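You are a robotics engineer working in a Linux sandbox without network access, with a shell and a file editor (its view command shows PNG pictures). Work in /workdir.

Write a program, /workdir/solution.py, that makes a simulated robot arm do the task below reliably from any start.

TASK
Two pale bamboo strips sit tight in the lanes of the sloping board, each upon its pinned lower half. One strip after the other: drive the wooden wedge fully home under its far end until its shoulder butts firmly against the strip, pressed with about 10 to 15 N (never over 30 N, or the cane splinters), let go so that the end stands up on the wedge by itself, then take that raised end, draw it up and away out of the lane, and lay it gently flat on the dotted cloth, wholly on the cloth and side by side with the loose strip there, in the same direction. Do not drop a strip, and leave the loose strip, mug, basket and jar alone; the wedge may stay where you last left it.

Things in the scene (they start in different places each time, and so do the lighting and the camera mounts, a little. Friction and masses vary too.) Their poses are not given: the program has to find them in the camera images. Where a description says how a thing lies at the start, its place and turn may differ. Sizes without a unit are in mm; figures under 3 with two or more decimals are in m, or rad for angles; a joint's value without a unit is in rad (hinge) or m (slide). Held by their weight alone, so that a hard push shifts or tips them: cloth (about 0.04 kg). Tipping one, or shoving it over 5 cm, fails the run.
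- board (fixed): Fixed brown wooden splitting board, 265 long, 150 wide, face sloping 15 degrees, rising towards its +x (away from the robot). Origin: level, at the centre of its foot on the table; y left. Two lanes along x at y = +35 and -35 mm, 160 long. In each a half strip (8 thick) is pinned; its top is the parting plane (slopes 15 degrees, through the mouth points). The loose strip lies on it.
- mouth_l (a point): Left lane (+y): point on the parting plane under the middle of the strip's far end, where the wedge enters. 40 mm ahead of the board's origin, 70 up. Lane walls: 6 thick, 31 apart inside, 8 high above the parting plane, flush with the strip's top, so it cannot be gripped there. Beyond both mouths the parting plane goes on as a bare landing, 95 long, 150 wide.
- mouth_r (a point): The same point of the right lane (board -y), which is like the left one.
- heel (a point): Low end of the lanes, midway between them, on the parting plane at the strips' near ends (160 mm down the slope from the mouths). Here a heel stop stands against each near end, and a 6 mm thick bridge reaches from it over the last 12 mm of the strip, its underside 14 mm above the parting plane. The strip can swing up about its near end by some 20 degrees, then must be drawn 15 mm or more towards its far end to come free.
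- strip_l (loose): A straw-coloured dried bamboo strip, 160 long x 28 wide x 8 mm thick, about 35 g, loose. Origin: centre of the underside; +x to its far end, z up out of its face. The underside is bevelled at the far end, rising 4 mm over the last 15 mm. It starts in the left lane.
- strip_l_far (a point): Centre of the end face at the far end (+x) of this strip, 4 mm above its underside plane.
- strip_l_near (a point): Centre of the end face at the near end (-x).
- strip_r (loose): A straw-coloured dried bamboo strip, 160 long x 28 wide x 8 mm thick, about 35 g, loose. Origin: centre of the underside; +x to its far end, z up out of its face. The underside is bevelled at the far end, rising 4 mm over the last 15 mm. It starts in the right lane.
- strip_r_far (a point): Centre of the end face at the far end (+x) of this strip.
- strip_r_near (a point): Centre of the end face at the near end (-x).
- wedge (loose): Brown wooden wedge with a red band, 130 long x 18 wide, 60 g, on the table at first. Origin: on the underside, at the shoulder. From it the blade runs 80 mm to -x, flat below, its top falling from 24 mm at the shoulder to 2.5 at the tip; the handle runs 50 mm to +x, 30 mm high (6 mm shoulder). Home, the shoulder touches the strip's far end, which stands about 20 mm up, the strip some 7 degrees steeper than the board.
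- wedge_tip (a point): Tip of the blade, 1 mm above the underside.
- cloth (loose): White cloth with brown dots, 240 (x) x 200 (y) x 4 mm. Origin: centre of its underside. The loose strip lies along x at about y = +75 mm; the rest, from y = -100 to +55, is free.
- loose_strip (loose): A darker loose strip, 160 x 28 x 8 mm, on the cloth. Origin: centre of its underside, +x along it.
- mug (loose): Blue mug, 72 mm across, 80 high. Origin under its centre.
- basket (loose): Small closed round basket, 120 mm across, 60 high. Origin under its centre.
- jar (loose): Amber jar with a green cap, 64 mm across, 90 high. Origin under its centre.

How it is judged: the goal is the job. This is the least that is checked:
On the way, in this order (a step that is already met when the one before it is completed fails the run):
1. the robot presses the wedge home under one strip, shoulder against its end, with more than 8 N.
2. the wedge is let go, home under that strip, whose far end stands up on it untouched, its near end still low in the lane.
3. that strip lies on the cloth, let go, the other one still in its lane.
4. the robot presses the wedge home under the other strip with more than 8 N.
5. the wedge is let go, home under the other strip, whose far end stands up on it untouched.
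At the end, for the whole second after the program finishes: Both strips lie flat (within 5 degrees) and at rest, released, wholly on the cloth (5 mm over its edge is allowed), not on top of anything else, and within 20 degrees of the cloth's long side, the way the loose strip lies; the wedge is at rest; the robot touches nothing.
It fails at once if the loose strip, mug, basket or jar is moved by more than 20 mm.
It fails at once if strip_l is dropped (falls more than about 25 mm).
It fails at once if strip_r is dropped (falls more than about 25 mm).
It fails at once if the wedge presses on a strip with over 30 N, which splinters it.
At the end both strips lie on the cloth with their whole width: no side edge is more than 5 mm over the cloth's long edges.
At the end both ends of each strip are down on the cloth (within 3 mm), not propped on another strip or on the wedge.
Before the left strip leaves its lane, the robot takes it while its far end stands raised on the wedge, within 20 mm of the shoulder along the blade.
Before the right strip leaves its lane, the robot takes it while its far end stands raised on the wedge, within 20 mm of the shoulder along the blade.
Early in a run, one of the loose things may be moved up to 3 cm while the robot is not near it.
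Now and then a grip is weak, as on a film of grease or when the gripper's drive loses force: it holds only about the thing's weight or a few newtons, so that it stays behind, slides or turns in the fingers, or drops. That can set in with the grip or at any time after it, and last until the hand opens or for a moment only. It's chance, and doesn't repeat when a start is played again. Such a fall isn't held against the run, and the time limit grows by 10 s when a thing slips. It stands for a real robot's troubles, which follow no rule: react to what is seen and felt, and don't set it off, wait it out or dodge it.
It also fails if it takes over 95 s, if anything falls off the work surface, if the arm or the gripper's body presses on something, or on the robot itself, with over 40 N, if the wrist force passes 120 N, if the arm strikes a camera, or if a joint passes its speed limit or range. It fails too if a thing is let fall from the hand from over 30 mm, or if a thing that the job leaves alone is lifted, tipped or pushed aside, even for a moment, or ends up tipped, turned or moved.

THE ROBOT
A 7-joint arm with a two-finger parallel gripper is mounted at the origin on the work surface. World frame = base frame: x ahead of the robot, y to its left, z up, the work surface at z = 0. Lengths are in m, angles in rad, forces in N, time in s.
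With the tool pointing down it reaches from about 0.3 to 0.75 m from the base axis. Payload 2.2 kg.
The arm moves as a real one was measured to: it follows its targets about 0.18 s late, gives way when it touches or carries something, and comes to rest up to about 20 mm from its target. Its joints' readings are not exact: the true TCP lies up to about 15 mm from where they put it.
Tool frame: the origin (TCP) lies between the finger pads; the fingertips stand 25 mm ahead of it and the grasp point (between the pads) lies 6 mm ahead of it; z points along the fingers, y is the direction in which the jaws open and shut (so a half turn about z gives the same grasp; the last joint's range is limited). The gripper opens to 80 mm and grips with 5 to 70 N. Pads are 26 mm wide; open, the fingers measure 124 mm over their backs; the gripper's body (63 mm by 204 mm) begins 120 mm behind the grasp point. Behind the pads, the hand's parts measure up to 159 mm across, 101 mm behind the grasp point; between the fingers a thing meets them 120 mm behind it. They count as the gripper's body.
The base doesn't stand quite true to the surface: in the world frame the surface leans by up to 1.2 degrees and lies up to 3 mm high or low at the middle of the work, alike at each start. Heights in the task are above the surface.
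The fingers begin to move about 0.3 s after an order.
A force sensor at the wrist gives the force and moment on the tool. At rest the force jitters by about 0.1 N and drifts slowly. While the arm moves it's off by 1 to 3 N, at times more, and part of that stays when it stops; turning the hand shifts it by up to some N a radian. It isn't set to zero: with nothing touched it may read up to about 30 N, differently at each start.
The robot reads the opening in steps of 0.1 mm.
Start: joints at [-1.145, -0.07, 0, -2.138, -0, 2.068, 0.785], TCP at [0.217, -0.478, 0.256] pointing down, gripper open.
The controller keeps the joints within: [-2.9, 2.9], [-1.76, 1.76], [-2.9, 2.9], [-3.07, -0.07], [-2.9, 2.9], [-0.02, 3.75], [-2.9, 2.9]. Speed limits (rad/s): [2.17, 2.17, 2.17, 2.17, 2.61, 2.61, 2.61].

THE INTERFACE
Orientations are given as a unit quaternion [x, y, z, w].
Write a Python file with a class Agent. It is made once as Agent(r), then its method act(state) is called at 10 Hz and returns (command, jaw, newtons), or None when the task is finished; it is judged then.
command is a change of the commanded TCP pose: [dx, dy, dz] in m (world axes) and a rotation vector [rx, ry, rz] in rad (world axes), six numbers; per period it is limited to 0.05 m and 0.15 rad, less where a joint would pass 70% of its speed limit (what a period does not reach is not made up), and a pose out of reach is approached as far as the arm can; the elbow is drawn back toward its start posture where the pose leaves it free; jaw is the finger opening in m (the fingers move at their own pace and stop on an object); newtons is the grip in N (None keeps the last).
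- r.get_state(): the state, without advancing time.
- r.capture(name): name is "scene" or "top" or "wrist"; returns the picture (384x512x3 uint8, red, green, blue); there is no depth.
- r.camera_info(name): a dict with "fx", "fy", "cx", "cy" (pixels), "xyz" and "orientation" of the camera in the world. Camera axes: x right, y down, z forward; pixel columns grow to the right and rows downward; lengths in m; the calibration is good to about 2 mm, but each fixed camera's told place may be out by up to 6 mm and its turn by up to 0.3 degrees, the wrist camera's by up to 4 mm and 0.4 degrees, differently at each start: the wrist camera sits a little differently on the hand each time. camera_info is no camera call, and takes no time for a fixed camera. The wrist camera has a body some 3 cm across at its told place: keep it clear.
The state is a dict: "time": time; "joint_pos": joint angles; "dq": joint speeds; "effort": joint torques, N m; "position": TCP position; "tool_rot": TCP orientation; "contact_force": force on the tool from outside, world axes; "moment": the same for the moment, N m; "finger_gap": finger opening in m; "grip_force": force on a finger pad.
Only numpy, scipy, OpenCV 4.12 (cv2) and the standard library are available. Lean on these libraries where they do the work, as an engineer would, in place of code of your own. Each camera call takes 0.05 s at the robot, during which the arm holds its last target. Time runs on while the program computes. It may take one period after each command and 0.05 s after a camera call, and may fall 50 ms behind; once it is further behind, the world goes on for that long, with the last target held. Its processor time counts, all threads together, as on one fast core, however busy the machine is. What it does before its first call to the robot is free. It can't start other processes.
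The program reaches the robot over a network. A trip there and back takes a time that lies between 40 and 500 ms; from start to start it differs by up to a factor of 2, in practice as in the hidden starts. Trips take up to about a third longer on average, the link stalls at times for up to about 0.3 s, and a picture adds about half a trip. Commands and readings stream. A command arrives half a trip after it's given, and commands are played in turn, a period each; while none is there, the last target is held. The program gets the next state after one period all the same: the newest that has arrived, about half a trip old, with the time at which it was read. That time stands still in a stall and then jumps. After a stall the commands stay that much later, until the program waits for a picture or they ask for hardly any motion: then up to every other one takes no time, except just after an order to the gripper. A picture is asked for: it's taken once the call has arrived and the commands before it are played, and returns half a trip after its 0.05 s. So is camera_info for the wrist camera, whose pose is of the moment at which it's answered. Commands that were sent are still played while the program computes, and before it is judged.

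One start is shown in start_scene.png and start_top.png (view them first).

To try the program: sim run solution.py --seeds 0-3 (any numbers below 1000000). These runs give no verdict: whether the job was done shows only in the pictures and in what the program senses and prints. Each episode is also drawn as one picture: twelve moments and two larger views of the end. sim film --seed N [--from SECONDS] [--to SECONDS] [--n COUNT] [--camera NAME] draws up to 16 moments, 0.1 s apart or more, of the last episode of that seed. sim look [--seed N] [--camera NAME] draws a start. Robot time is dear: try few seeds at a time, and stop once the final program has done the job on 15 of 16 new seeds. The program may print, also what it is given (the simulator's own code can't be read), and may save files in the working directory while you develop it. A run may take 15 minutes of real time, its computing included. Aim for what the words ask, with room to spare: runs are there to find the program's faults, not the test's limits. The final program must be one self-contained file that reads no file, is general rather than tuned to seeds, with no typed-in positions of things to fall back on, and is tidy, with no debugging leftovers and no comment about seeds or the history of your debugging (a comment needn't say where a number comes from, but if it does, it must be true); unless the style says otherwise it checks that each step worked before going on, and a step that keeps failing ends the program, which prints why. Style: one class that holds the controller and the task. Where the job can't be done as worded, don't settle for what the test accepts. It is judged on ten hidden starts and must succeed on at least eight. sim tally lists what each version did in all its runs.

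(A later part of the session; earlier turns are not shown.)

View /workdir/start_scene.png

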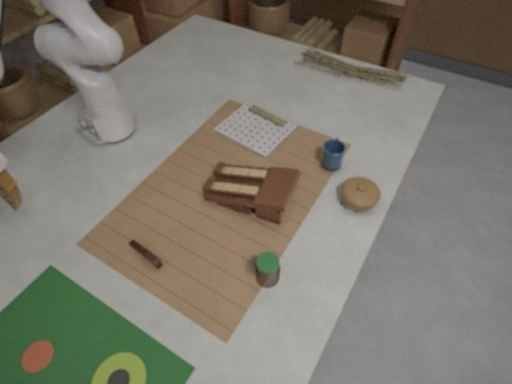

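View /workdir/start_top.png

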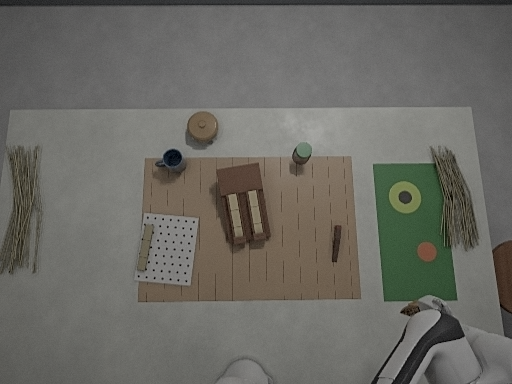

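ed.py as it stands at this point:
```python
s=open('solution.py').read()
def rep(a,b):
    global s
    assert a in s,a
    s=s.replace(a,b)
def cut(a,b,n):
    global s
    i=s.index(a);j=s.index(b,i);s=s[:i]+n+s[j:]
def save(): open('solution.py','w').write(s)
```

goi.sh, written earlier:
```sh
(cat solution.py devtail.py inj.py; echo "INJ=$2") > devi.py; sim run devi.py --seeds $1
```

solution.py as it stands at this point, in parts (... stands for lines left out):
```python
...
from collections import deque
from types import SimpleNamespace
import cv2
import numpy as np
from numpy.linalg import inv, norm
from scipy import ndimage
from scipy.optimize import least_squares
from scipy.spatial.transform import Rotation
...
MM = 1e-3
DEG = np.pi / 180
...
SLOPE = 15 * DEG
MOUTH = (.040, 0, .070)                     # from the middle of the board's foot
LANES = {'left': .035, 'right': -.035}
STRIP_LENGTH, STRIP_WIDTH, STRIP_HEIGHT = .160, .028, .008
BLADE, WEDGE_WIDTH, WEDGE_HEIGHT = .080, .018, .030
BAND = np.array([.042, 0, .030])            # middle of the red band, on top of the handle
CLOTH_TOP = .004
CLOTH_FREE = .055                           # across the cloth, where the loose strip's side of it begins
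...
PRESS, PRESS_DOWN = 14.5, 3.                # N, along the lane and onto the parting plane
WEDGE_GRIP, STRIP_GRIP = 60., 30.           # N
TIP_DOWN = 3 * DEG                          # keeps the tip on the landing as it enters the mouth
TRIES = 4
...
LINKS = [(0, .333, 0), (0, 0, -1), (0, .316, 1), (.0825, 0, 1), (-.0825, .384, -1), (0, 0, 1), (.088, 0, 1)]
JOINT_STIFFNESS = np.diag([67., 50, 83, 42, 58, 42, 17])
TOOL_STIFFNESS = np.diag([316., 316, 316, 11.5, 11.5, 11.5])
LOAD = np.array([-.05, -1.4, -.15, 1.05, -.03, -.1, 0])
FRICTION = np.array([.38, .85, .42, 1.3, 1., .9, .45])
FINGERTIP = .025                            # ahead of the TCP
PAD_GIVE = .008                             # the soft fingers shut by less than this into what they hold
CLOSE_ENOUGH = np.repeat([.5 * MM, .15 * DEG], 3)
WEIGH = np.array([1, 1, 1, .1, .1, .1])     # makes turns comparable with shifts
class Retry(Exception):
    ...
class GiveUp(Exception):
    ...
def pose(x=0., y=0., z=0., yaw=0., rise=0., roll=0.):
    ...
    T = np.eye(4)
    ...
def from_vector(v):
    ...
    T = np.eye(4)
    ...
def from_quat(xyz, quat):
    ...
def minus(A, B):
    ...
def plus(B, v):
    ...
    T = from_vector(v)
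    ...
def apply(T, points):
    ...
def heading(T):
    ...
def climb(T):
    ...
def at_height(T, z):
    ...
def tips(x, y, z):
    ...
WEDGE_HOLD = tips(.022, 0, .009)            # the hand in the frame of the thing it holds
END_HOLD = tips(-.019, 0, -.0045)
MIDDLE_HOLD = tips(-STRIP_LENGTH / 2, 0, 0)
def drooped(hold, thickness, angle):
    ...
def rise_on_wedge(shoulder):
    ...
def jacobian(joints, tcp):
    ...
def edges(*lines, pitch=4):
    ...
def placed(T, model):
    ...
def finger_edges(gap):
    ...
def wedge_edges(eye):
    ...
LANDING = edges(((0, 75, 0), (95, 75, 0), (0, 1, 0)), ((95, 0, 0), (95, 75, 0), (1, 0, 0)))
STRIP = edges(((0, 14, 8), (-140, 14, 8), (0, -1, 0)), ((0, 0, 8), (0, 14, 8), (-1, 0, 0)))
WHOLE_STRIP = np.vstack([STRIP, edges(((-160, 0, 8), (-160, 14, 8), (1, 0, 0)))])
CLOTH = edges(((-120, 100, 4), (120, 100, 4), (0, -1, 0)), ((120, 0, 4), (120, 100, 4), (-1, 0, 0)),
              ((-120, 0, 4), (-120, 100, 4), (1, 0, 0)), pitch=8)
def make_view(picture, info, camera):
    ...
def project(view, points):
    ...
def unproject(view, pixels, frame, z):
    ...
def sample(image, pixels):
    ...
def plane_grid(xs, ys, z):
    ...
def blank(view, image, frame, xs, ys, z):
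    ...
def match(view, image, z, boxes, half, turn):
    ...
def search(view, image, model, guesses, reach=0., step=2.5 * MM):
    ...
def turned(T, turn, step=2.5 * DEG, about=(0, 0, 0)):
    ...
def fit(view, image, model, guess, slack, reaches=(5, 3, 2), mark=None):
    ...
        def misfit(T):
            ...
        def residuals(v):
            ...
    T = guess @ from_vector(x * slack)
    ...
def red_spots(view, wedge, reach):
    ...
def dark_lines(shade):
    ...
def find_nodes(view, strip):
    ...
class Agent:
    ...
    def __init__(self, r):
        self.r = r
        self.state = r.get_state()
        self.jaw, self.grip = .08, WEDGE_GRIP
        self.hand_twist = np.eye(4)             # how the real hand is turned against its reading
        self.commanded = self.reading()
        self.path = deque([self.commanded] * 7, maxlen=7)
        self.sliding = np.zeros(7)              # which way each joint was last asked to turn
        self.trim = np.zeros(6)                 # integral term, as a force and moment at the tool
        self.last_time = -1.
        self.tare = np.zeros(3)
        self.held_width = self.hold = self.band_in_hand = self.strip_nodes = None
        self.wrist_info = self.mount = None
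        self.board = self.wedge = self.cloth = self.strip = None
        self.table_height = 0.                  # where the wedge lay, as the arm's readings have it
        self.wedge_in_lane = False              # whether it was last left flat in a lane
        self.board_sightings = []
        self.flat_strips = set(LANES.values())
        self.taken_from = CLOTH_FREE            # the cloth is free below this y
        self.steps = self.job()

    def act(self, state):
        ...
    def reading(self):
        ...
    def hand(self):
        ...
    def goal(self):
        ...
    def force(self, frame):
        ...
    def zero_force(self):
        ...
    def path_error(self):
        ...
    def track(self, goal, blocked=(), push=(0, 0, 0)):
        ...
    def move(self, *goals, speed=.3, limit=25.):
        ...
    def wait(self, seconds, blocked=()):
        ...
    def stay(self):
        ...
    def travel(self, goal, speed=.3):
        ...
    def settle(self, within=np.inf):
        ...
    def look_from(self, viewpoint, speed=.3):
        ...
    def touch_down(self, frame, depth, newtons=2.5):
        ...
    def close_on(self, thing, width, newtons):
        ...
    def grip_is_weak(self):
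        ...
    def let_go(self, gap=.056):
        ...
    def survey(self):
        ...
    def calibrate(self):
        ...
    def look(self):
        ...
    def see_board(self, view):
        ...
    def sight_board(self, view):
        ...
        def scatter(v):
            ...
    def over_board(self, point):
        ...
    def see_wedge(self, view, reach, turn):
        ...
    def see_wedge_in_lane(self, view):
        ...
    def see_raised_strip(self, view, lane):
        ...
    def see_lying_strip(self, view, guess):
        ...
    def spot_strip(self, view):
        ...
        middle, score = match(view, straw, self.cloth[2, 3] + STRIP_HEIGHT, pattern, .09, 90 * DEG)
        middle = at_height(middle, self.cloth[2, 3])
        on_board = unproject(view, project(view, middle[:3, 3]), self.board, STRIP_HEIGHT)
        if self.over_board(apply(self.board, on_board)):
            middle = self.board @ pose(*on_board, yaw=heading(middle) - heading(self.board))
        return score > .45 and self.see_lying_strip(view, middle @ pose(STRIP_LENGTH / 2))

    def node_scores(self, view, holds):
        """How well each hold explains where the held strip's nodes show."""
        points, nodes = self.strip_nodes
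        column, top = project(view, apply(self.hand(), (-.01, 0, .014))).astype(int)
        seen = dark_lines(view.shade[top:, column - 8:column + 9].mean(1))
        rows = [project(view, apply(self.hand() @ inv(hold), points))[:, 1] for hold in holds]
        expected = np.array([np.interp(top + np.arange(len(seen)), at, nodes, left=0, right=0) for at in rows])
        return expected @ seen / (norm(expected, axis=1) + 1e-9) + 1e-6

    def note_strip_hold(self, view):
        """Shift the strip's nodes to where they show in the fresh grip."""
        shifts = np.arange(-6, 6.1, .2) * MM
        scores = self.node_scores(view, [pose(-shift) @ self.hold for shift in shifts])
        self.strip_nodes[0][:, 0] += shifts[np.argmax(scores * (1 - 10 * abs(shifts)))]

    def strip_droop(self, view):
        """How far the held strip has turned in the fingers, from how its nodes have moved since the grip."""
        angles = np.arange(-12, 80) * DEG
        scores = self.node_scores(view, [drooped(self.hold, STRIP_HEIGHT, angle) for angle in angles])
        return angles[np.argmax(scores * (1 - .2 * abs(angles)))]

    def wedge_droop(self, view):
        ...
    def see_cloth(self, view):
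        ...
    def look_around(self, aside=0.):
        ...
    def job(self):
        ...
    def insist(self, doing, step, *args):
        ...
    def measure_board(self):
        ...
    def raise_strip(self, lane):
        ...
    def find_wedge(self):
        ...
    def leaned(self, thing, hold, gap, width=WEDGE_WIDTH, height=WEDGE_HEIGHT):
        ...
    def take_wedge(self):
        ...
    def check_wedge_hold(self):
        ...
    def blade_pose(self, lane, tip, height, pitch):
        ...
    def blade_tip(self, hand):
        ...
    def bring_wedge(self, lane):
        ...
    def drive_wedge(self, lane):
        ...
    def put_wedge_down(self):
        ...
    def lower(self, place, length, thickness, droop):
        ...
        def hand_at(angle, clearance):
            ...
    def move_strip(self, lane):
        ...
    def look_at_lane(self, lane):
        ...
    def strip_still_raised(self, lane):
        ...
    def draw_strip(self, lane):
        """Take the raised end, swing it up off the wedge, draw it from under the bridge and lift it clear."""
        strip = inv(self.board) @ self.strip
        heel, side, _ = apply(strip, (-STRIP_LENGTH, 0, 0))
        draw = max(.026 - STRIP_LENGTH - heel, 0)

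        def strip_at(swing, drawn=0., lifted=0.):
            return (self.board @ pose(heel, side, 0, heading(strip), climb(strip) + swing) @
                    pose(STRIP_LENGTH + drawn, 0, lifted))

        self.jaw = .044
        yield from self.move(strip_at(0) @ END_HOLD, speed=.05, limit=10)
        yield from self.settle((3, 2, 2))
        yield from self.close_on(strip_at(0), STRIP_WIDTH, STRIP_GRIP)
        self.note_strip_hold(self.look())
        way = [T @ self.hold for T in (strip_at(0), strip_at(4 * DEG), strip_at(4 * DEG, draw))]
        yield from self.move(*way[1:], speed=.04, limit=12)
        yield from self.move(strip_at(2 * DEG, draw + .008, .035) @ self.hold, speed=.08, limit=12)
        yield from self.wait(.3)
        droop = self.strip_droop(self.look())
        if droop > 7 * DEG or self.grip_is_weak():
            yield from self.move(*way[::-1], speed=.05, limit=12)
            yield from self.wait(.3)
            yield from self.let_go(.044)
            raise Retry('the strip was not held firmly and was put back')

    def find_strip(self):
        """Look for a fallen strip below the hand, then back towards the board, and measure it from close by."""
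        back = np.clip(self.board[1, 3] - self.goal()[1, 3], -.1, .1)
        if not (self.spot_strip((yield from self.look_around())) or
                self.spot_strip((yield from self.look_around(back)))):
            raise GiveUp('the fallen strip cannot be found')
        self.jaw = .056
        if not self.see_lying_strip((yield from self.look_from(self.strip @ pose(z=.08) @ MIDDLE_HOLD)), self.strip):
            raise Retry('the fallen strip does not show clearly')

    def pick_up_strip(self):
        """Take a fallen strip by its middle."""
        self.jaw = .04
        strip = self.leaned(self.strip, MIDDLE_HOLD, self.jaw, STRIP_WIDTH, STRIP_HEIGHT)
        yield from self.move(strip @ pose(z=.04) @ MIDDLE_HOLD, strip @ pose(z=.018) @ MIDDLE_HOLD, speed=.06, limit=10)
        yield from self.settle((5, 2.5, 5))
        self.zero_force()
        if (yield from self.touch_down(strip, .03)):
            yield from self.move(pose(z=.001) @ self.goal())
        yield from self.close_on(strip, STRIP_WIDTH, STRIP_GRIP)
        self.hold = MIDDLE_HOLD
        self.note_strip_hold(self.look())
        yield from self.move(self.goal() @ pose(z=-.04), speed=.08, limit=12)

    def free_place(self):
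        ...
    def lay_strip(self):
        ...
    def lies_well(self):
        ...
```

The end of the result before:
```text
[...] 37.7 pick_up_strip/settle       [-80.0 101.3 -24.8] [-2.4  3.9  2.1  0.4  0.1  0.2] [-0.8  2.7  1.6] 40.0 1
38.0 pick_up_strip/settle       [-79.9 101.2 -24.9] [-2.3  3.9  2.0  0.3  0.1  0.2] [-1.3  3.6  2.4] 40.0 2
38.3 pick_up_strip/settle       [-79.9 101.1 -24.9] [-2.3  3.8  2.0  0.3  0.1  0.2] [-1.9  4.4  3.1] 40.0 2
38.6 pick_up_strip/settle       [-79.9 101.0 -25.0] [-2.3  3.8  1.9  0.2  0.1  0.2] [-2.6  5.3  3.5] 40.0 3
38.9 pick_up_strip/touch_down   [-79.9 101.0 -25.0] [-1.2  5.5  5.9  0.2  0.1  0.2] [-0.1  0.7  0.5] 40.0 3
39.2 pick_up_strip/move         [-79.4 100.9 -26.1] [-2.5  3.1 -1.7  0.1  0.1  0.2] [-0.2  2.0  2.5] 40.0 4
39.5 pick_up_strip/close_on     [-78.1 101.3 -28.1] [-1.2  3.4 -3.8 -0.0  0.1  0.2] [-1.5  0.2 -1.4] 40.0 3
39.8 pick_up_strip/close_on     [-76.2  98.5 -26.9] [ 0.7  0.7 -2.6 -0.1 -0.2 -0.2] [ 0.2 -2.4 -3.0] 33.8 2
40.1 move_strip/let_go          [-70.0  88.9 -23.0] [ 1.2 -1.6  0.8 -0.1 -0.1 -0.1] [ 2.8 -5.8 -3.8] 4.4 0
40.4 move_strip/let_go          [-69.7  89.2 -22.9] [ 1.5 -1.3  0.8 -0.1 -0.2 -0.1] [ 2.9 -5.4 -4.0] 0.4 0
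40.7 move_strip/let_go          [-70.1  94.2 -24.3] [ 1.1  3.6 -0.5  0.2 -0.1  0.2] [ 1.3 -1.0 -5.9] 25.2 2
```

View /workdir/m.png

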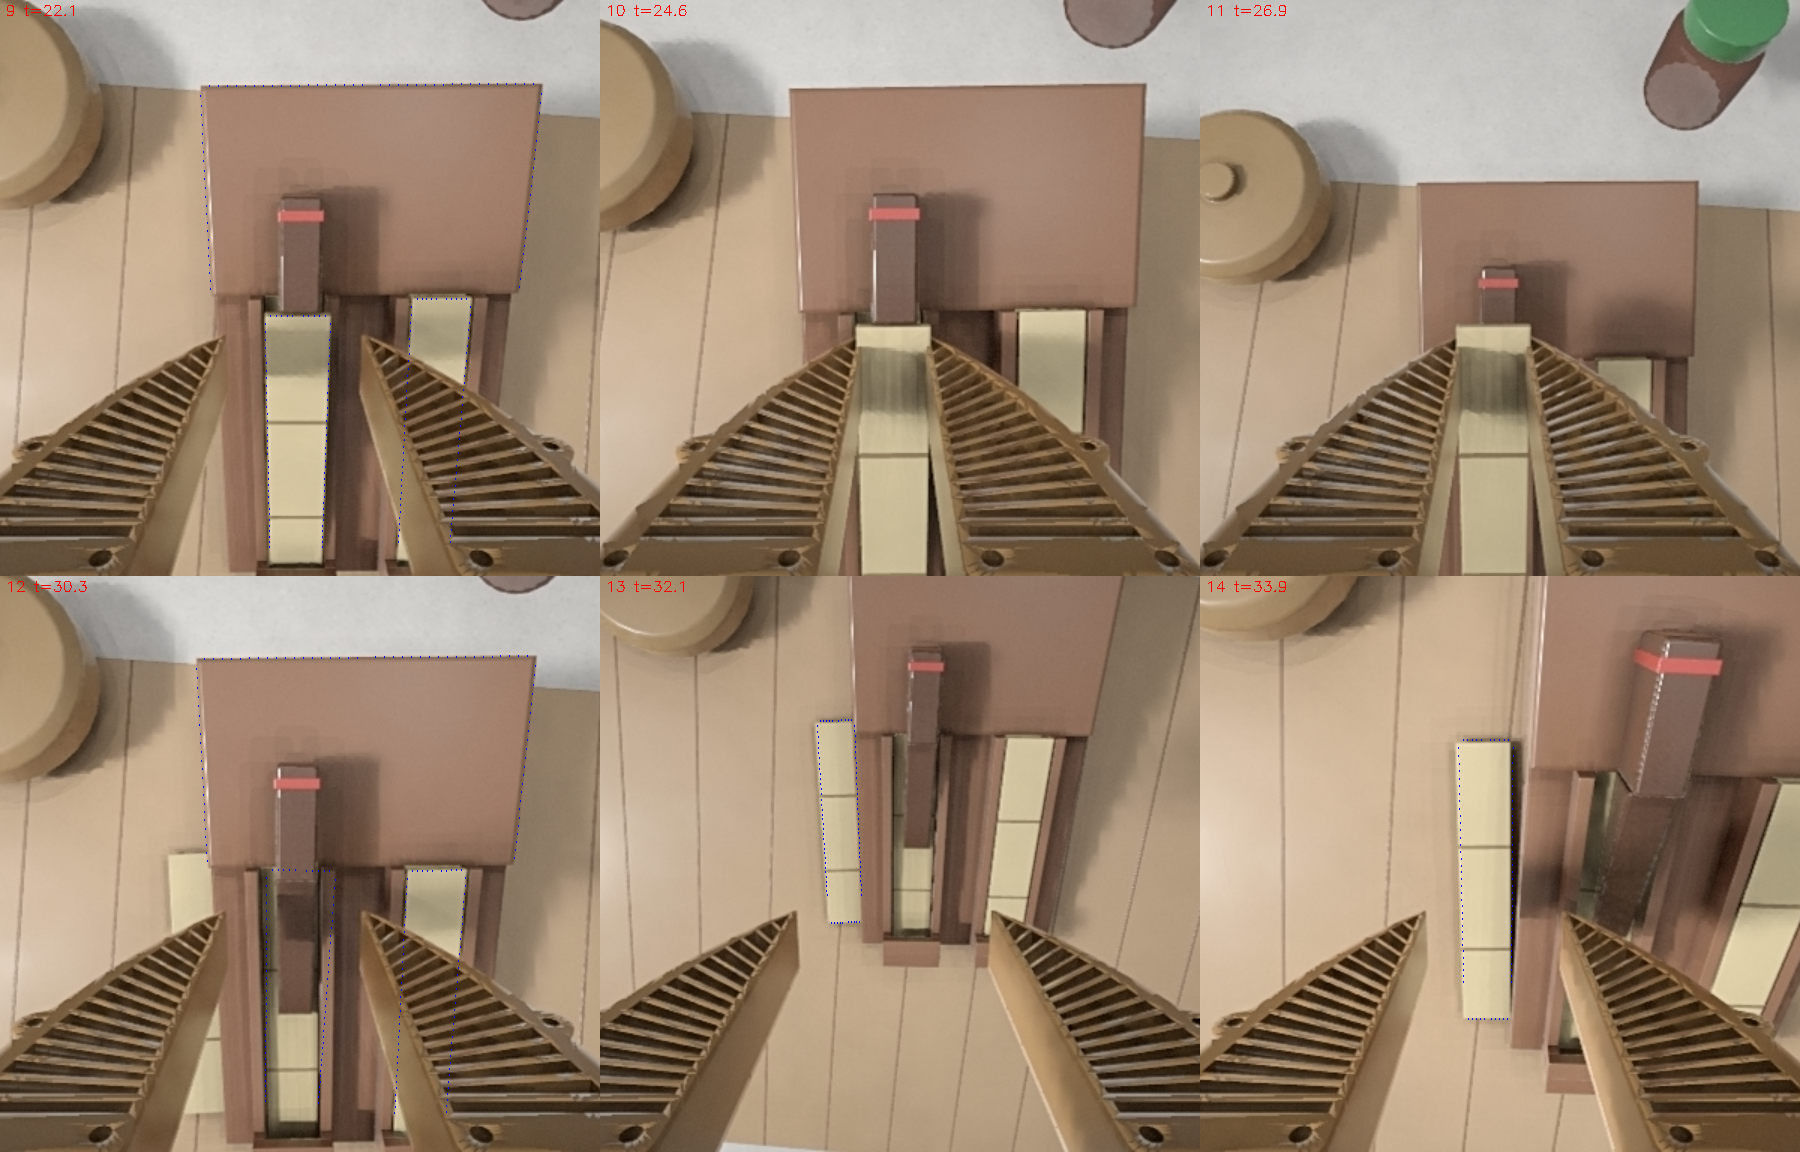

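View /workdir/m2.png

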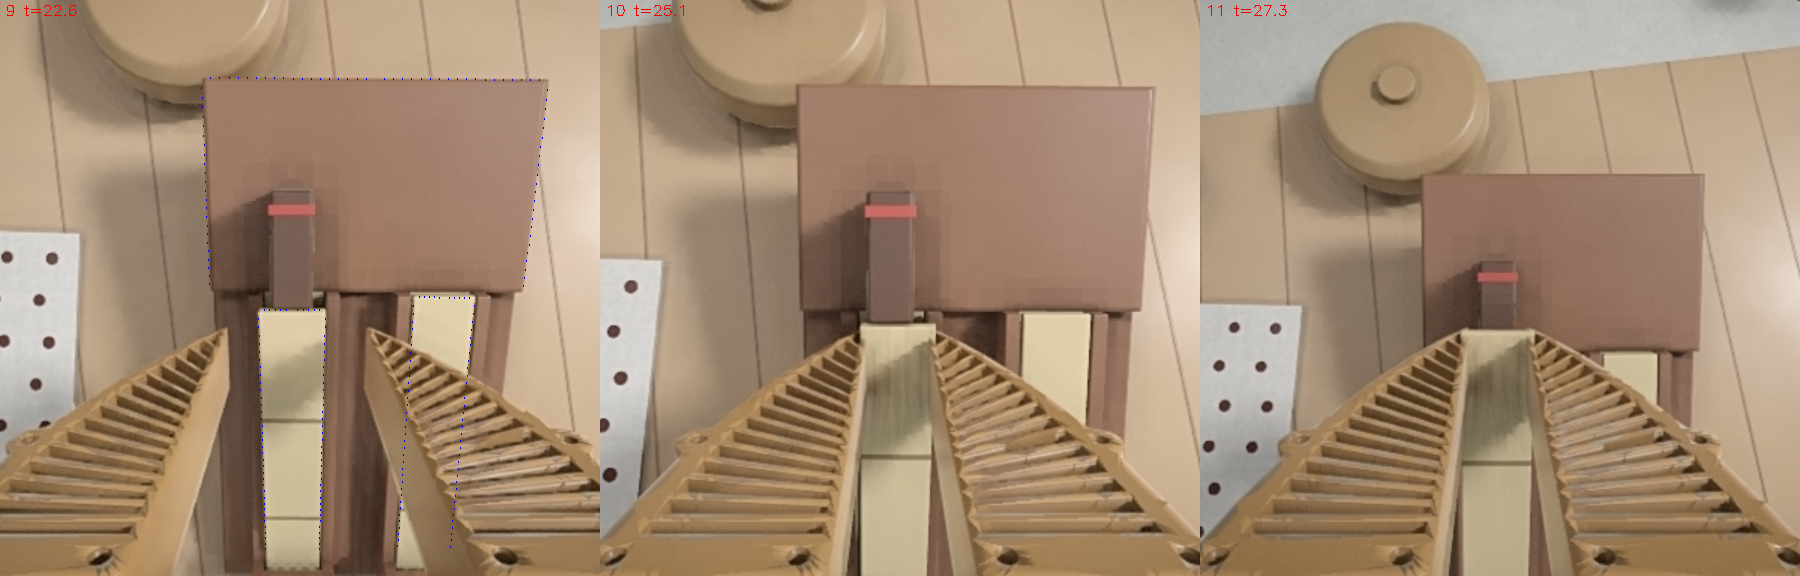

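```bash
cd /workdir && grep -n "score > .45\|note_strip_hold" solution.py; cat > d4.py <<'E'
import pickle,glob,os
from solution import *
for f in sorted(glob.glob('d/r_*.pkl'),key=os.path.getmtime)[-22:]:
    D=pickle.load(open(f,'rb'));o=[];prev=None
    for p,i,c,st,h in D['pics']:
        if .023<st['finger_gap']<.029:
            v=make_view(p,i,c);col,top=project(v,apply(h,(-.01,0,.014))).astype(int)
            s=dark_lines(v.shade[top:,col-8:col+9].mean(1))
            if prev is not None: o.append(round(float(cv2.matchTemplate(s,prev[2:-2],cv2.TM_CCORR_NORMED).max()),2))
            prev=s
        else: prev=None
    print(f,o)
E
python3 d4.py
```

```text
637:        return score > .45 and self.see_lying_strip(view, middle @ pose(STRIP_LENGTH / 2))
648:    def note_strip_hold(self, view):
941:        self.note_strip_hold(self.look())
974:        self.note_strip_hold(self.look())
d/r_029466.pkl []
d/r_884306.pkl []
d/r_335204.pkl [0.97, 0.97]
d/r_366466.pkl [0.97, 0.96]
d/r_157212.pkl [0.92, 0.95]
d/r_942028.pkl [0.93, 0.92]
d/r_188048.pkl []
d/r_742250.pkl []
d/r_388914.pkl [0.84]
d/r_398613.pkl [0.97, 0.95]
d/r_195642.pkl [0.91, 0.92]
d/r_930440.pkl [0.96, 0.9]
d/r_424119.pkl [0.91, 0.94]
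d/r_406143.pkl [0.94, 0.95]
d/r_307633.pkl [0.97, 0.98]
d/r_122335.pkl [0.99, 0.95]
d/r_090557.pkl [0.96]
d/r_119063.pkl [0.99]
d/r_221081.pkl [0.08, 0.91, 0.94]
```

```bash
cd /workdir && sed -i 's/^            if prev is not None/            s=np.maximum(s-.2*s.max(),0)\n&/' d4.py && python3 d4.py | tr '\n' ' '; cat > e23.py <<'E'
from ed import *
cut("    def node_scores(self","    def strip_droop",'''    def held_nodes(self, view):
        """Picture rows along the held strip, and how strongly a node shows in each."""
        column, top = project(view, apply(self.hand(), (-.01, 0, .014))).astype(int)
        lines = dark_lines(view.shade[top:, column - 8:column + 9].mean(1))
        return top + np.arange(len(lines)), np.maximum(lines - .2 * lines.max(), 0)

    def node_scores(self, view, holds):
        """How well each hold explains where the held strip's nodes show."""
        points, nodes = self.strip_nodes
        rows, seen = self.held_nodes(view)
        places = [project(view, apply(self.hand() @ inv(hold), points))[:, 1] for hold in holds]
        expected = np.array([np.interp(rows, at, nodes, left=0, right=0) for at in places])
        return expected @ seen / (norm(expected, axis=1) + 1e-9) + 1e-6

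    def note_strip_hold(self, view):
        """Note where the strip's nodes show in the fresh grip."""
        shifts = np.arange(-6, 6.1, .2) * MM
        scores = self.node_scores(view, [pose(-shift) @ self.hold for shift in shifts])
        self.strip_nodes[0][:, 0] += shifts[np.argmax(scores * (1 - 10 * abs(shifts)))]
        self.nodes_in_hand = self.held_nodes(view)[1]

    def strip_has_moved(self, view):
        """Whether the strip has slid or turned in the fingers since the grip."""
        return cv2.matchTemplate(self.held_nodes(view)[1], self.nodes_in_hand[2:-2], cv2.TM_CCORR_NORMED).max() < .8

''')
rep("self.band_in_hand = self.strip_nodes = None","self.band_in_hand = self.nodes_in_hand = self.strip_nodes = None")
rep('''        droop = self.strip_droop(self.look())
        if droop > 7 * DEG or self.grip_is_weak():''','''        if self.strip_has_moved(self.look()) or self.grip_is_weak():''')
rep('''            raise GiveUp('the fallen strip cannot be found')
        self.jaw = .056
''','''            raise GiveUp('the fallen strip cannot be found')
        yield from self.measure_fallen_strip()
        x, y, _ = apply(inv(self.board) @ self.strip, (-STRIP_LENGTH / 2, 0, 0))
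        if -.18 < x < .1 and .078 < abs(y) < .103:
            yield from self.drag_strip(np.sign(y) * (.125 - abs(y)) * self.board[:3, 1])
            yield from self.measure_fallen_strip()

    def measure_fallen_strip(self):
        self.jaw = .056
''')
rep('''    def pick_up_strip(self):''','''    def drag_strip(self, shift):
        """Slide a strip away from the board under the shut fingertips, to make room for a finger."""
        self.jaw = .003
        on_top = pose(z=STRIP_HEIGHT) @ MIDDLE_HOLD
        on_top = self.leaned(self.strip, on_top, self.jaw, 0, 2 * STRIP_HEIGHT) @ on_top
        yield from self.move(on_top @ pose(z=-.04), on_top @ pose(z=-.012), speed=.08, limit=10)
        yield from self.settle((8, 3, 5))
        self.zero_force()
        yield from self.touch_down(self.strip, .025, 4)
        start, up = self.goal(), self.strip[:3, 2]
        for share in np.minimum(np.arange(.1, 1.5, .1), 1):
            yield self.track(pose(*share * shift) @ start, [up], 2 * shift / norm(shift) - 4 * up)
        yield from self.move(pose(z=.02) @ self.goal())

    def pick_up_strip(self):''')
save()
E
python3 e23.py; sh goi.sh 202 "[('lay_strip',1)]"
```

```text
d/r_029466.pkl [] d/r_884306.pkl [] d/r_335204.pkl [0.97, 0.95] d/r_366466.pkl [0.99, 0.98] d/r_157212.pkl [0.92, 0.95] d/r_942028.pkl [0.92, 0.93] d/r_188048.pkl [] d/r_742250.pkl [] d/r_388914.pkl [0.79] d/r_398613.pkl [0.98, 0.94] d/r_195642.pkl [0.95, 0.97] d/r_930440.pkl [0.99, 0.9] d/r_424119.pkl [0.91, 0.93] d/r_406143.pkl [0.97, 0.98] d/r_307633.pkl [0.97, 0.99] d/r_122335.pkl [0.99, 0.98] d/r_090557.pkl [0.95] d/r_119063.pkl [1.0] d/r_221081.pkl [0.18, 0.92, 0.96] seed 202: ran (73.5 s, 0.57 s of it while the program computed)
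  peaks (forces smoothed over 0.04 s; joint_speed as a share of its limit): {'wrist_N': 14.72, 'joint_speed': 0.4}
  printed:
    wd 0.0 wd 0.0 wd -0.2 INJECT lay_strip 26.6333
    29 s, moving the left strip: it slipped out of the fingers
    laid 34s [-74.7  85.  -76.3  83.4] [-364.4 -355.2 -336.5 -327.3] [-6.  -5.9 -5.5 -5.4]
    39 s, moving the left strip: the fingers shut to 14 mm, not 28
    laid 45s [-73.6  86.3 -74.9  84.9] [-383.5 -376.  -355.5 -348. ] [-6.3 -6.3 -5.8 -5.8]
    51 s, moving the left strip: the fingers shut to 14 mm, not 28
    laid 65s [-83.9  75.1 -80.6  78.3] [-385.5 -403.9 -357.7 -376.1] [-6.4 -6.8 -5.9 -6.3]
    72 s, moving the left strip: the fingers shut to 18 mm, not 28
    Stopped: moving the left strip failed 4 times
    d/r_119063.pkl twist [ 0.3 -0.3  2. ]
seed 202 drawn, picture: /workdir/pics/film_39_202.png
1 run
```

```bash
cd /workdir && python3 show.py 119063 p 14 17 20 21 22 19; python3 show.py 119063 l 34 39.5|awk 'NR%2==0';python3 show.py 119063 l 56 72|awk 'NR%2==0'; sim film --seed 202 --from 35 --to 39 --n 12 --camera wrist
```

View /workdir/pics/film_39_202.png

```text
14 34.0 see_lying_strip 0.83 [658.9 -31.0   6.2] [ 13.8   0.0   0.0]
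17 44.6 see_lying_strip 0.86 [664.0 -51.2   6.2] [ 13.1   0.0   0.0]
20 57.5 see_lying_strip 0.80 [670.3 -79.1   6.1] [ 4.3  0.0 -0.0]
21 64.9 see_lying_strip 0.39 [660.3 -80.3   6.1] [ 3.8  0.0 -0.0]
34.2 pick_up_strip/move         [-70.5 116.4  27.0] [ 1.5 -2.6  6.4  1.6  0.3 -0.5] [ 0.2  0.1  0.3] 56.0 0
34.4 pick_up_strip/move         [-69.6 116.7  26.8] [ 6.7 -7.5 20.4  3.6  0.5 -0.9] [ 0.3  0.1 -0.1] 55.9 0
34.6 pick_up_strip/move         [-71.2 118.8  21.2] [ 9.5 -9.1 30.1  3.9  0.5 -0.9] [ 0.5  0.3  0.3] 41.6 0
34.8 pick_up_strip/move         [-76.3 124.6   6.6] [ 7.5 -1.1 28.5  1.6  0.2 -0.2] [ 0.5  0.2  0.5] 40.0 0
35.0 pick_up_strip/move         [-81.9 130.2 -10.2] [  3.2   5.5  17.1   0.4   0.0   0.3] [-0.3  1.4  0.3] 40.0 0
35.2 settle/wait                [-85.6 127.9 -22.8] [-0.6  3.3  4.4  0.3  0.0  0.2] [-0.3  0.3  0.1] 40.0 0
35.4 pick_up_strip/settle       [-87.2 126.1 -27.3] [-2.1  1.4 -0.1  0.3  0.0  0.0] [ 0.1  0.0  0.3] 40.0 0
35.6 pick_up_strip/touch_down   [-87.1 125.9 -27.4] [-1.3  1.6  2.7  0.3 -0.0  0.0] [-0.0  0.1  0.3] 40.0 0
35.8 pick_up_strip/touch_down   [-87.1 125.5 -27.4] [-0.6  1.4  5.6  0.2 -0.0 -0.0] [-0.3  0.1  0.1] 40.0 0
36.0 pick_up_strip/touch_down   [-87.8 124.9 -29.4] [-0.5  1.0  6.5  0.2  0.0  0.0] [ 0.0 -0.1  0.2] 40.0 0
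36.2 pick_up_strip/touch_down   [-89.6 124.9 -33.8] [-1.6  1.4  5.0  0.1  0.1  0.1] [-0.0  0.1  0.1] 40.0 0
36.4 pick_up_strip/touch_down   [-91.5 124.5 -38.1] [-2.7  1.2  3.6  0.2  0.2  0.0] [-0.0 -0.2  0.1] 40.0 0
36.6 pick_up_strip/touch_down   [-92.6 123.8 -41.2] [-3.1  0.8  3.3  0.1  0.2  0.0] [-0.2 -0.2 -0.0] 40.0 0
36.8 pick_up_strip/touch_down   [-93.2 123.8 -43.7] [-2.9  1.1  3.7  0.1  0.2  0.1] [-0.6  0.1  0.8] 40.0 1
37.0 pick_up_strip/move         [-92.8 123.7 -44.0] [-3.5  0.8 -0.2  0.0  0.2  0.1] [-1.5  0.1  3.3] 40.0 2
37.2 pick_up_strip/close_on     [-92.5 123.7 -44.2] [-3.2  0.8 -0.4  0.0  0.2  0.2] [-2.4  0.2  4.8] 40.0 2
37.4 pick_up_strip/close_on     [-85.7 123.0 -42.0] [ 3.3  0.2  1.9 -0.1 -0.4  0.2] [-0.1 -0.3 -0.1] 40.0 0
37.6 pick_up_strip/close_on     [-82.7 122.9 -40.9] [ 6.3  0.1  2.9 -0.1 -0.6  0.3] [-0.2  0.1 -0.7] 33.8 0
37.8 move_strip/let_go          [-82.8 122.9 -41.2] [ 0.0  0.0  0.0 -0.0  0.0  0.0] [-0.1  0.5 -0.4] 14.3 1
38.0 move_strip/let_go          [-82.6 124.1 -41.2] [ 0.3  1.2 -0.0  0.0 -0.0  0.1] [-0.6  0.8  4.1] 0.7 6
38.2 move_strip/let_go          [-82.3 124.1 -40.9] [ 0.6  1.2  0.3  0.0 -0.0  0.1] [-0.0  0.5  1.3] 0.4 3
38.4 move_strip/let_go          [-82.3 123.7 -40.8] [ 0.5  0.8  0.4 -0.0 -0.0  0.1] [-0.0 -0.0 -0.9] 16.1 0
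38.6 look_at_lane/move          [-82.4 122.9 -40.8] [ 0.4 -0.0 -1.1 -0.0 -0.0  0.0] [-0.3 -0.2 -0.7] 36.1 0
38.8 look_at_lane/move          [-82.4 122.7 -40.7] [  0.4  -0.2 -12.5  -0.1  -0.0   0.0] [-0.3 -0.1 -0.5] 43.9 0
39.0 look_at_lane/move          [-81.5 122.6 -39.6] [  1.3  -0.3 -31.3  -0.1  -0.2   0.0] [ 0.0  0.2 -1.2] 44.0 0
39.2 look_at_lane/move          [-78.9 121.7 -29.4] [  3.9  -1.1 -46.7  -0.2  -0.2  -0.1] [-0.0 -0.4 -1.0] 55.2 0
39.4 look_at_lane/move          [-77.0 120.7  -7.7] [ -5.2  15.4 -35.6  -1.1   2.6   1.7] [-0.7  0.1 -0.3] 56.0 0
56.1 travel/move                [-50.0  41.1 145.3] [ -4.6 -32.2  34.9   0.1  -0.4   0.0] [ 0.5  0.3  0.3] 80.0 0
56.3 travel/move                [-47.1  48.3 143.5] [  6.7 -30.2  71.5   0.2  -0.3  -0.1] [-0.2 -0.7  0.5] 77.3 0
56.5 travel/move                [-41.8  69.5 134.7] [ 18.7 -13.2  93.4   0.2  -0.2   0.1] [ 1.4  0.7  1.1] 59.5 0
56.7 travel/move                [-46.6  79.2 100.6] [16.7 -5.2 71.8  0.2 -0.5  0.2] [ 1.0 -0.2  0.7] 56.0 0
56.9 settle/wait                [-56.9  80.9  60.9] [ 6.4 -3.6 32.2  0.3 -0.2  0.1] [-0.1 -0.4 -0.3] 56.0 0
57.1 look_from/settle           [-64.1  84.4  31.5] [-0.7 -0.0  2.6  0.3  0.0  0.1] [ 0.4 -0.2 -0.6] 56.0 0
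57.5 drag_strip/move            [-64.8  85.9  25.5] [-1.4  1.2 -3.1  0.4  0.0  0.2] [ 0.3 -0.1  0.4] 56.0 0
57.7 drag_strip/move            [-64.8  85.9  25.5] [-0.8 -0.3 -1.1  1.7  0.0 -0.1] [ 0.1 -0.0  0.3] 56.0 0
57.9 drag_strip/move            [-64.6  84.8  25.5] [ 0.3 -3.9  2.5  3.5  0.1 -0.5] [ 0.3 -0.2  0.8] 55.7 0
58.1 drag_strip/move            [-63.1  85.4  25.5] [ 3.0 -6.3  7.2  5.2  0.1 -0.9] [ 0.4  0.1  0.8] 38.6 0
58.3 drag_strip/move            [-62.6  87.1  23.6] [ 4.9 -7.8 10.7  6.2  0.1 -1.2] [ 0.3  0.2  0.6] 17.8 0
58.5 drag_strip/move            [-64.9  90.4  19.6] [ 4.0 -7.7 12.5  7.1  0.2 -1.3] [ 0.8  0.1  0.3] 3.7 0
58.7 drag_strip/move            [-67.7  93.7  14.8] [ 2.7 -7.4 13.3  7.3  0.2 -1.4] [ 0.6 -0.2  0.2] 3.0 0
58.9 drag_strip/move            [-69.8  96.8   9.2] [ 1.9 -7.0 12.9  7.3  0.2 -1.4] [-0.2  0.4 -0.5] 3.0 0
59.1 drag_strip/move            [-71.2 100.4   2.9] [ 2.4 -2.5 14.2  5.7  0.1 -1.0] [ 0.4  0.7  0.3] 3.0 0
59.3 drag_strip/move            [-71.7 104.2  -3.1] [ 5.1  8.2 20.3  2.7 -0.3 -0.2] [ 0.3 -0.4  0.3] 3.0 0
59.5 drag_strip/move            [-76.0 105.3 -11.4] [ 2.6 13.2 18.6  0.7 -0.1  0.2] [ 0.2  0.9  0.2] 3.0 0
59.7 settle/wait                [-80.5  97.5 -21.5] [-1.5  5.9  9.3  0.4  0.1  0.1] [ 0.3 -0.9  0.1] 3.0 0
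59.9 settle/wait                [-83.6  93.1 -29.3] [-4.5  1.5  1.5  0.4  0.2  0.0] [ 0.5  0.1  0.1] 3.0 0
60.1 drag_strip/touch_down      [-84.1  93.2 -30.6] [-4.6  1.5  1.7  0.4  0.2  0.0] [ 0.0  0.0  0.0] 3.0 0
60.3 drag_strip/touch_down      [-84.0  93.2 -30.6] [-3.8  1.5  4.6  0.4  0.2  0.0] [ 0.1  0.1  0.1] 3.0 0
60.5 drag_strip/touch_down      [-84.1  93.1 -31.2] [-3.1  1.4  6.9  0.5  0.1 -0.0] [ 0.0  0.1  0.6] 3.0 0
60.7 drag_strip/touch_down      [-86.0  93.1 -35.5] [-4.2  1.3  5.5  0.5  0.3  0.0] [ 0.1  0.0  0.1] 3.0 0
60.9 find_strip/drag_strip      [-87.0  93.5 -40.3] [-5.0 -2.1  1.4  0.4  0.4  0.1] [-0.9  0.7  6.8] 3.0 3
61.1 find_strip/drag_strip      [-86.2  93.3 -40.4] [-4.1 -9.8  1.2  0.3  0.4  0.2] [-0.8  0.8  6.1] 3.0 3
61.3 find_strip/drag_strip      [-84.7  95.1 -40.5] [ -2.8 -15.6   1.2   0.2   0.2   0.2] [ 0.1 -1.2  2.2] 3.0 1
61.5 find_strip/drag_strip      [-82.2 105.8 -41.0] [ -0.4 -12.5   0.7   0.0   0.1   0.3] [ 0.5 -1.2  1.5] 3.0 1
61.7 find_strip/drag_strip      [-81.9 111.7 -41.0] [ -0.1 -14.2   0.6  -0.1  -0.0   0.4] [ 0.6 -1.8  2.6] 3.0 1
61.9 find_strip/drag_strip      [-81.7 117.9 -40.9] [  0.1 -11.8   0.8  -0.1  -0.1   0.4] [ 0.4 -0.5  2.4] 3.0 1
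62.1 find_strip/drag_strip      [-81.5 126.0 -40.7] [ 0.3 -3.7  0.9 -0.1 -0.1  0.4] [ 0.8 -0.8  2.3] 3.0 1
62.3 drag_strip/move            [-81.5 131.4 -40.6] [-0.5  1.7 -2.0 -0.1 -0.0  0.5] [ 0.6 -0.5  2.0] 3.0 1
62.5 drag_strip/move            [-81.5 131.5 -40.6] [ -4.0   2.1 -15.3  -0.1  -0.0   0.5] [ 0.6 -0.7  1.8] 3.0 1
62.7 travel/move                [-80.4 131.2 -39.4] [ -4.7   1.9 -20.5  -0.1  -0.1   0.4] [-0.5  0.0 -0.4] 3.0 0
62.9 travel/move                [-76.8 129.9 -29.9] [ -7.6   1.0 -35.1  -0.3  -0.4  -0.0] [-0.0  0.2 -0.3] 3.0 0
63.1 travel/move                [-72.6 128.7 -18.8] [-10.4  12.1 -50.2  -5.6  -0.5   1.2] [ 0.8  0.3  0.0] 3.0 0
63.3 travel/move                [-68.6 127.4  -1.0] [ -6.2  27.1 -32.1 -12.4  -0.2   2.9] [ 0.1  0.8 -0.9] 14.7 0
63.5 travel/move                [-59.6 125.3  22.2] [  3.0  37.6  -8.0 -14.2  -0.3   3.4] [ 0.5  1.5  0.2] 33.7 0
63.7 travel/move                [-60.6 105.3  33.0] [  2.5  23.5   3.7 -11.1   0.2   2.4] [-0.1 -0.0  0.3] 53.1 0
63.9 settle/wait                [-67.1  89.6  31.3] [-3.9  6.2  2.4 -5.2  0.3  0.8] [-0.2 -0.5 -1.0] 56.0 0
64.1 settle/wait                [-66.9  81.2  32.0] [-4.1 -3.8  3.3 -1.5 -0.5 -0.1] [ 0.0 -0.7 -0.2] 56.0 0
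64.3 look_from/settle           [-61.5  79.7  34.0] [ 1.1 -5.6  5.3 -0.9 -1.1 -0.2] [ 0.4 -0.3  0.3] 56.0 0
64.5 look_from/settle           [-60.5  84.0  33.3] [ 2.1 -1.3  4.6 -0.7 -1.1  0.1] [ 0.2  0.0  0.1] 56.0 0
65.0 pick_up_strip/move         [-60.9  86.3  31.3] [ 2.1  0.5  3.1 -0.2 -0.8  0.2] [-0.2  0.2 -0.1] 56.0 0
65.2 pick_up_strip/move         [-61.2  86.3  30.6] [ 2.7 -0.6  4.0  0.8 -0.8 -0.0] [ 0.1  0.1 -0.3] 56.0 0
65.4 pick_up_strip/move         [-61.9  87.7  29.2] [ 3.4 -1.0  5.0  2.5 -0.7 -0.3] [-0.2  0.3  0.2] 47.5 0
65.6 pick_up_strip/move         [-63.7  87.1  27.5] [ 3.5 -3.5  6.4  3.9 -0.3 -0.6] [ 0.2  0.4 -0.3] 40.2 0
65.8 pick_up_strip/move         [-67.0  86.2  25.7] [ 2.4 -6.3  8.1  4.7  0.3 -0.9] [ 0.5 -0.1  0.3] 40.0 0
66.0 pick_up_strip/move         [-68.0  88.9  23.1] [ 3.6 -5.5  9.4  5.1  0.4 -1.0] [ 0.4  0.1  0.6] 40.0 0
66.2 pick_up_strip/move         [-69.3  92.4  19.3] [ 4.5 -3.8  9.8  5.3  0.2 -0.9] [ 0.4 -0.2 -0.1] 40.0 0
66.4 pick_up_strip/move         [-71.9  94.1  16.5] [ 4.2 -4.0 11.0  5.4  0.1 -1.0] [ 0.2 -0.2  0.0] 40.0 0
66.6 pick_up_strip/move         [-75.0  95.9  11.3] [ 3.2 -3.8  9.7  5.1  0.1 -1.0] [ 0.2 -0.2  0.0] 40.0 0
66.8 pick_up_strip/move         [-77.5  97.8   6.1] [ 2.8 -3.6  8.0  5.0  0.2 -0.9] [ 0.7 -0.1 -0.2] 40.0 0
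67.0 pick_up_strip/move         [-79.1  99.8   2.1] [ 2.9 -2.9  7.1  4.6  0.0 -0.8] [-0.1  0.2  0.2] 40.0 0
67.2 pick_up_strip/move         [-80.0 102.4  -1.6] [ 4.3  3.5 11.5  2.9 -0.2 -0.3] [ 0.1 -0.0  0.7] 40.0 0
67.4 pick_up_strip/move         [-82.4 104.8  -5.2] [ 3.9 10.0 14.9  1.0 -0.1  0.2] [ 0.5  0.4  0.1] 40.0 0
67.6 pick_up_strip/move         [-86.0 100.1 -12.0] [  1.4   7.3  11.9   0.4   0.0   0.1] [ 0.2  0.5  0.1] 40.0 0
67.8 settle/wait                [-86.7  99.4 -16.1] [ 0.8  6.8  8.4  0.5 -0.1  0.2] [-0.1  3.6  2.3] 40.0 1
68.0 settle/wait                [-87.2  99.9 -18.6] [ 0.3  7.2  5.9  0.5 -0.1  0.2] [ 0.0  2.8  2.2] 40.0 1
68.2 pick_up_strip/settle       [-87.4 100.1 -20.5] [ 0.1  7.5  4.1  0.6 -0.2  0.2] [ 0.6  2.3  2.2] 40.0 1
68.4 pick_up_strip/settle       [-87.5 100.1 -20.7] [ 0.0  7.5  3.8  0.6 -0.2  0.2] [ 0.5  2.8  2.2] 40.0 1
68.6 pick_up_strip/settle       [-87.5 100.0 -20.7] [ 0.0  7.4  3.8  0.6 -0.2  0.2] [ 0.3  3.5  2.6] 40.0 2
68.8 pick_up_strip/settle       [-87.5 100.0 -20.7] [ 0.0  7.3  3.8  0.6 -0.2  0.2] [ 0.1  4.2  2.9] 40.0 2
69.0 pick_up_strip/settle       [-87.4  99.9 -20.8] [ 0.0  7.3  3.8  0.6 -0.2  0.2] [ 0.2  4.8  3.8] 40.0 2
69.2 pick_up_strip/settle       [-87.4  99.9 -20.8] [ 0.0  7.2  3.8  0.6 -0.2  0.1] [ 0.0  5.4  4.3] 40.0 3
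69.4 pick_up_strip/settle       [-87.4  99.8 -20.8] [ 0.0  7.2  3.7  0.6 -0.2  0.1] [-0.1  5.8  4.6] 40.0 3
69.6 pick_up_strip/settle       [-87.4  99.8 -20.8] [ 0.0  7.1  3.7  0.6 -0.2  0.1] [-0.1  6.5  5.1] 40.0 3
69.8 pick_up_strip/touch_down   [-87.4  99.8 -20.8] [ 0.8  8.3  6.4  0.6 -0.3  0.1] [-0.1  0.1 -0.1] 40.0 3
70.0 pick_up_strip/touch_down   [-87.4  99.7 -20.9] [ 1.5  9.4  9.0  0.6 -0.3  0.1] [-0.2  0.7  0.4] 40.0 4
70.2 pick_up_strip/touch_down   [-87.4  99.7 -21.4] [ 2.2 10.6 11.1  0.5 -0.3  0.1] [-0.1  1.0  1.6] 40.0 4
70.4 pick_up_strip/close_on     [-87.4  99.9 -23.3] [-1.4  5.3 -4.0  0.6 -0.4  0.1] [ 0.5  2.8  2.7] 40.0 5
70.6 pick_up_strip/close_on     [-87.4 100.0 -25.3] [-1.4  5.5 -5.9  0.7 -0.5  0.1] [ 0.4  3.6  3.9] 40.0 5
70.8 pick_up_strip/close_on     [-87.0 100.3 -25.2] [-1.1  5.8 -5.8  0.7 -0.5  0.2] [-1.3 -0.1 -3.5] 40.0 3
71.0 pick_up_strip/close_on     [-87.0  99.0 -24.9] [-1.0  4.5 -5.5  0.6 -0.5  0.1] [ 0.3 -2.8 -2.6] 36.6 2
71.2 move_strip/let_go          [-86.4  90.8 -22.5] [ 0.0  0.0  0.0  0.0 -0.0 -0.0] [ 0.9 -6.3 -5.0] 17.7 0
71.4 move_strip/let_go          [-87.7  86.1 -21.7] [-1.2 -4.6  0.7 -0.3  0.2 -0.2] [ 0.2 -6.6 -5.8] 1.1 0
71.6 move_strip/let_go          [-87.7  85.8 -21.4] [-1.3 -4.8  1.0 -0.4  0.2 -0.2] [ 0.0 -6.8 -5.6] 0.4 0
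71.8 move_strip/let_go          [-87.5  88.1 -21.8] [-1.0 -2.6  0.7 -0.3  0.2 -0.1] [ 0.4 -6.7 -5.1] 4.5 0
72.0 move_strip/let_go          [-87.3  92.2 -22.7] [-0.8  1.4 -0.2 -0.0  0.2  0.1] [-1.5 -2.9 -7.2] 22.0 2
picture: /workdir/pics/part_4_202.png
Traceback (most recent call last):
  File "/workdir/show.py", line 9, in <module>
    im=cv2.resize(D['pics'][i][0][...,::-1],None,fx=sc,fy=sc)
                  ~~~~~~~~~^^^
IndexError: list index out of range
```

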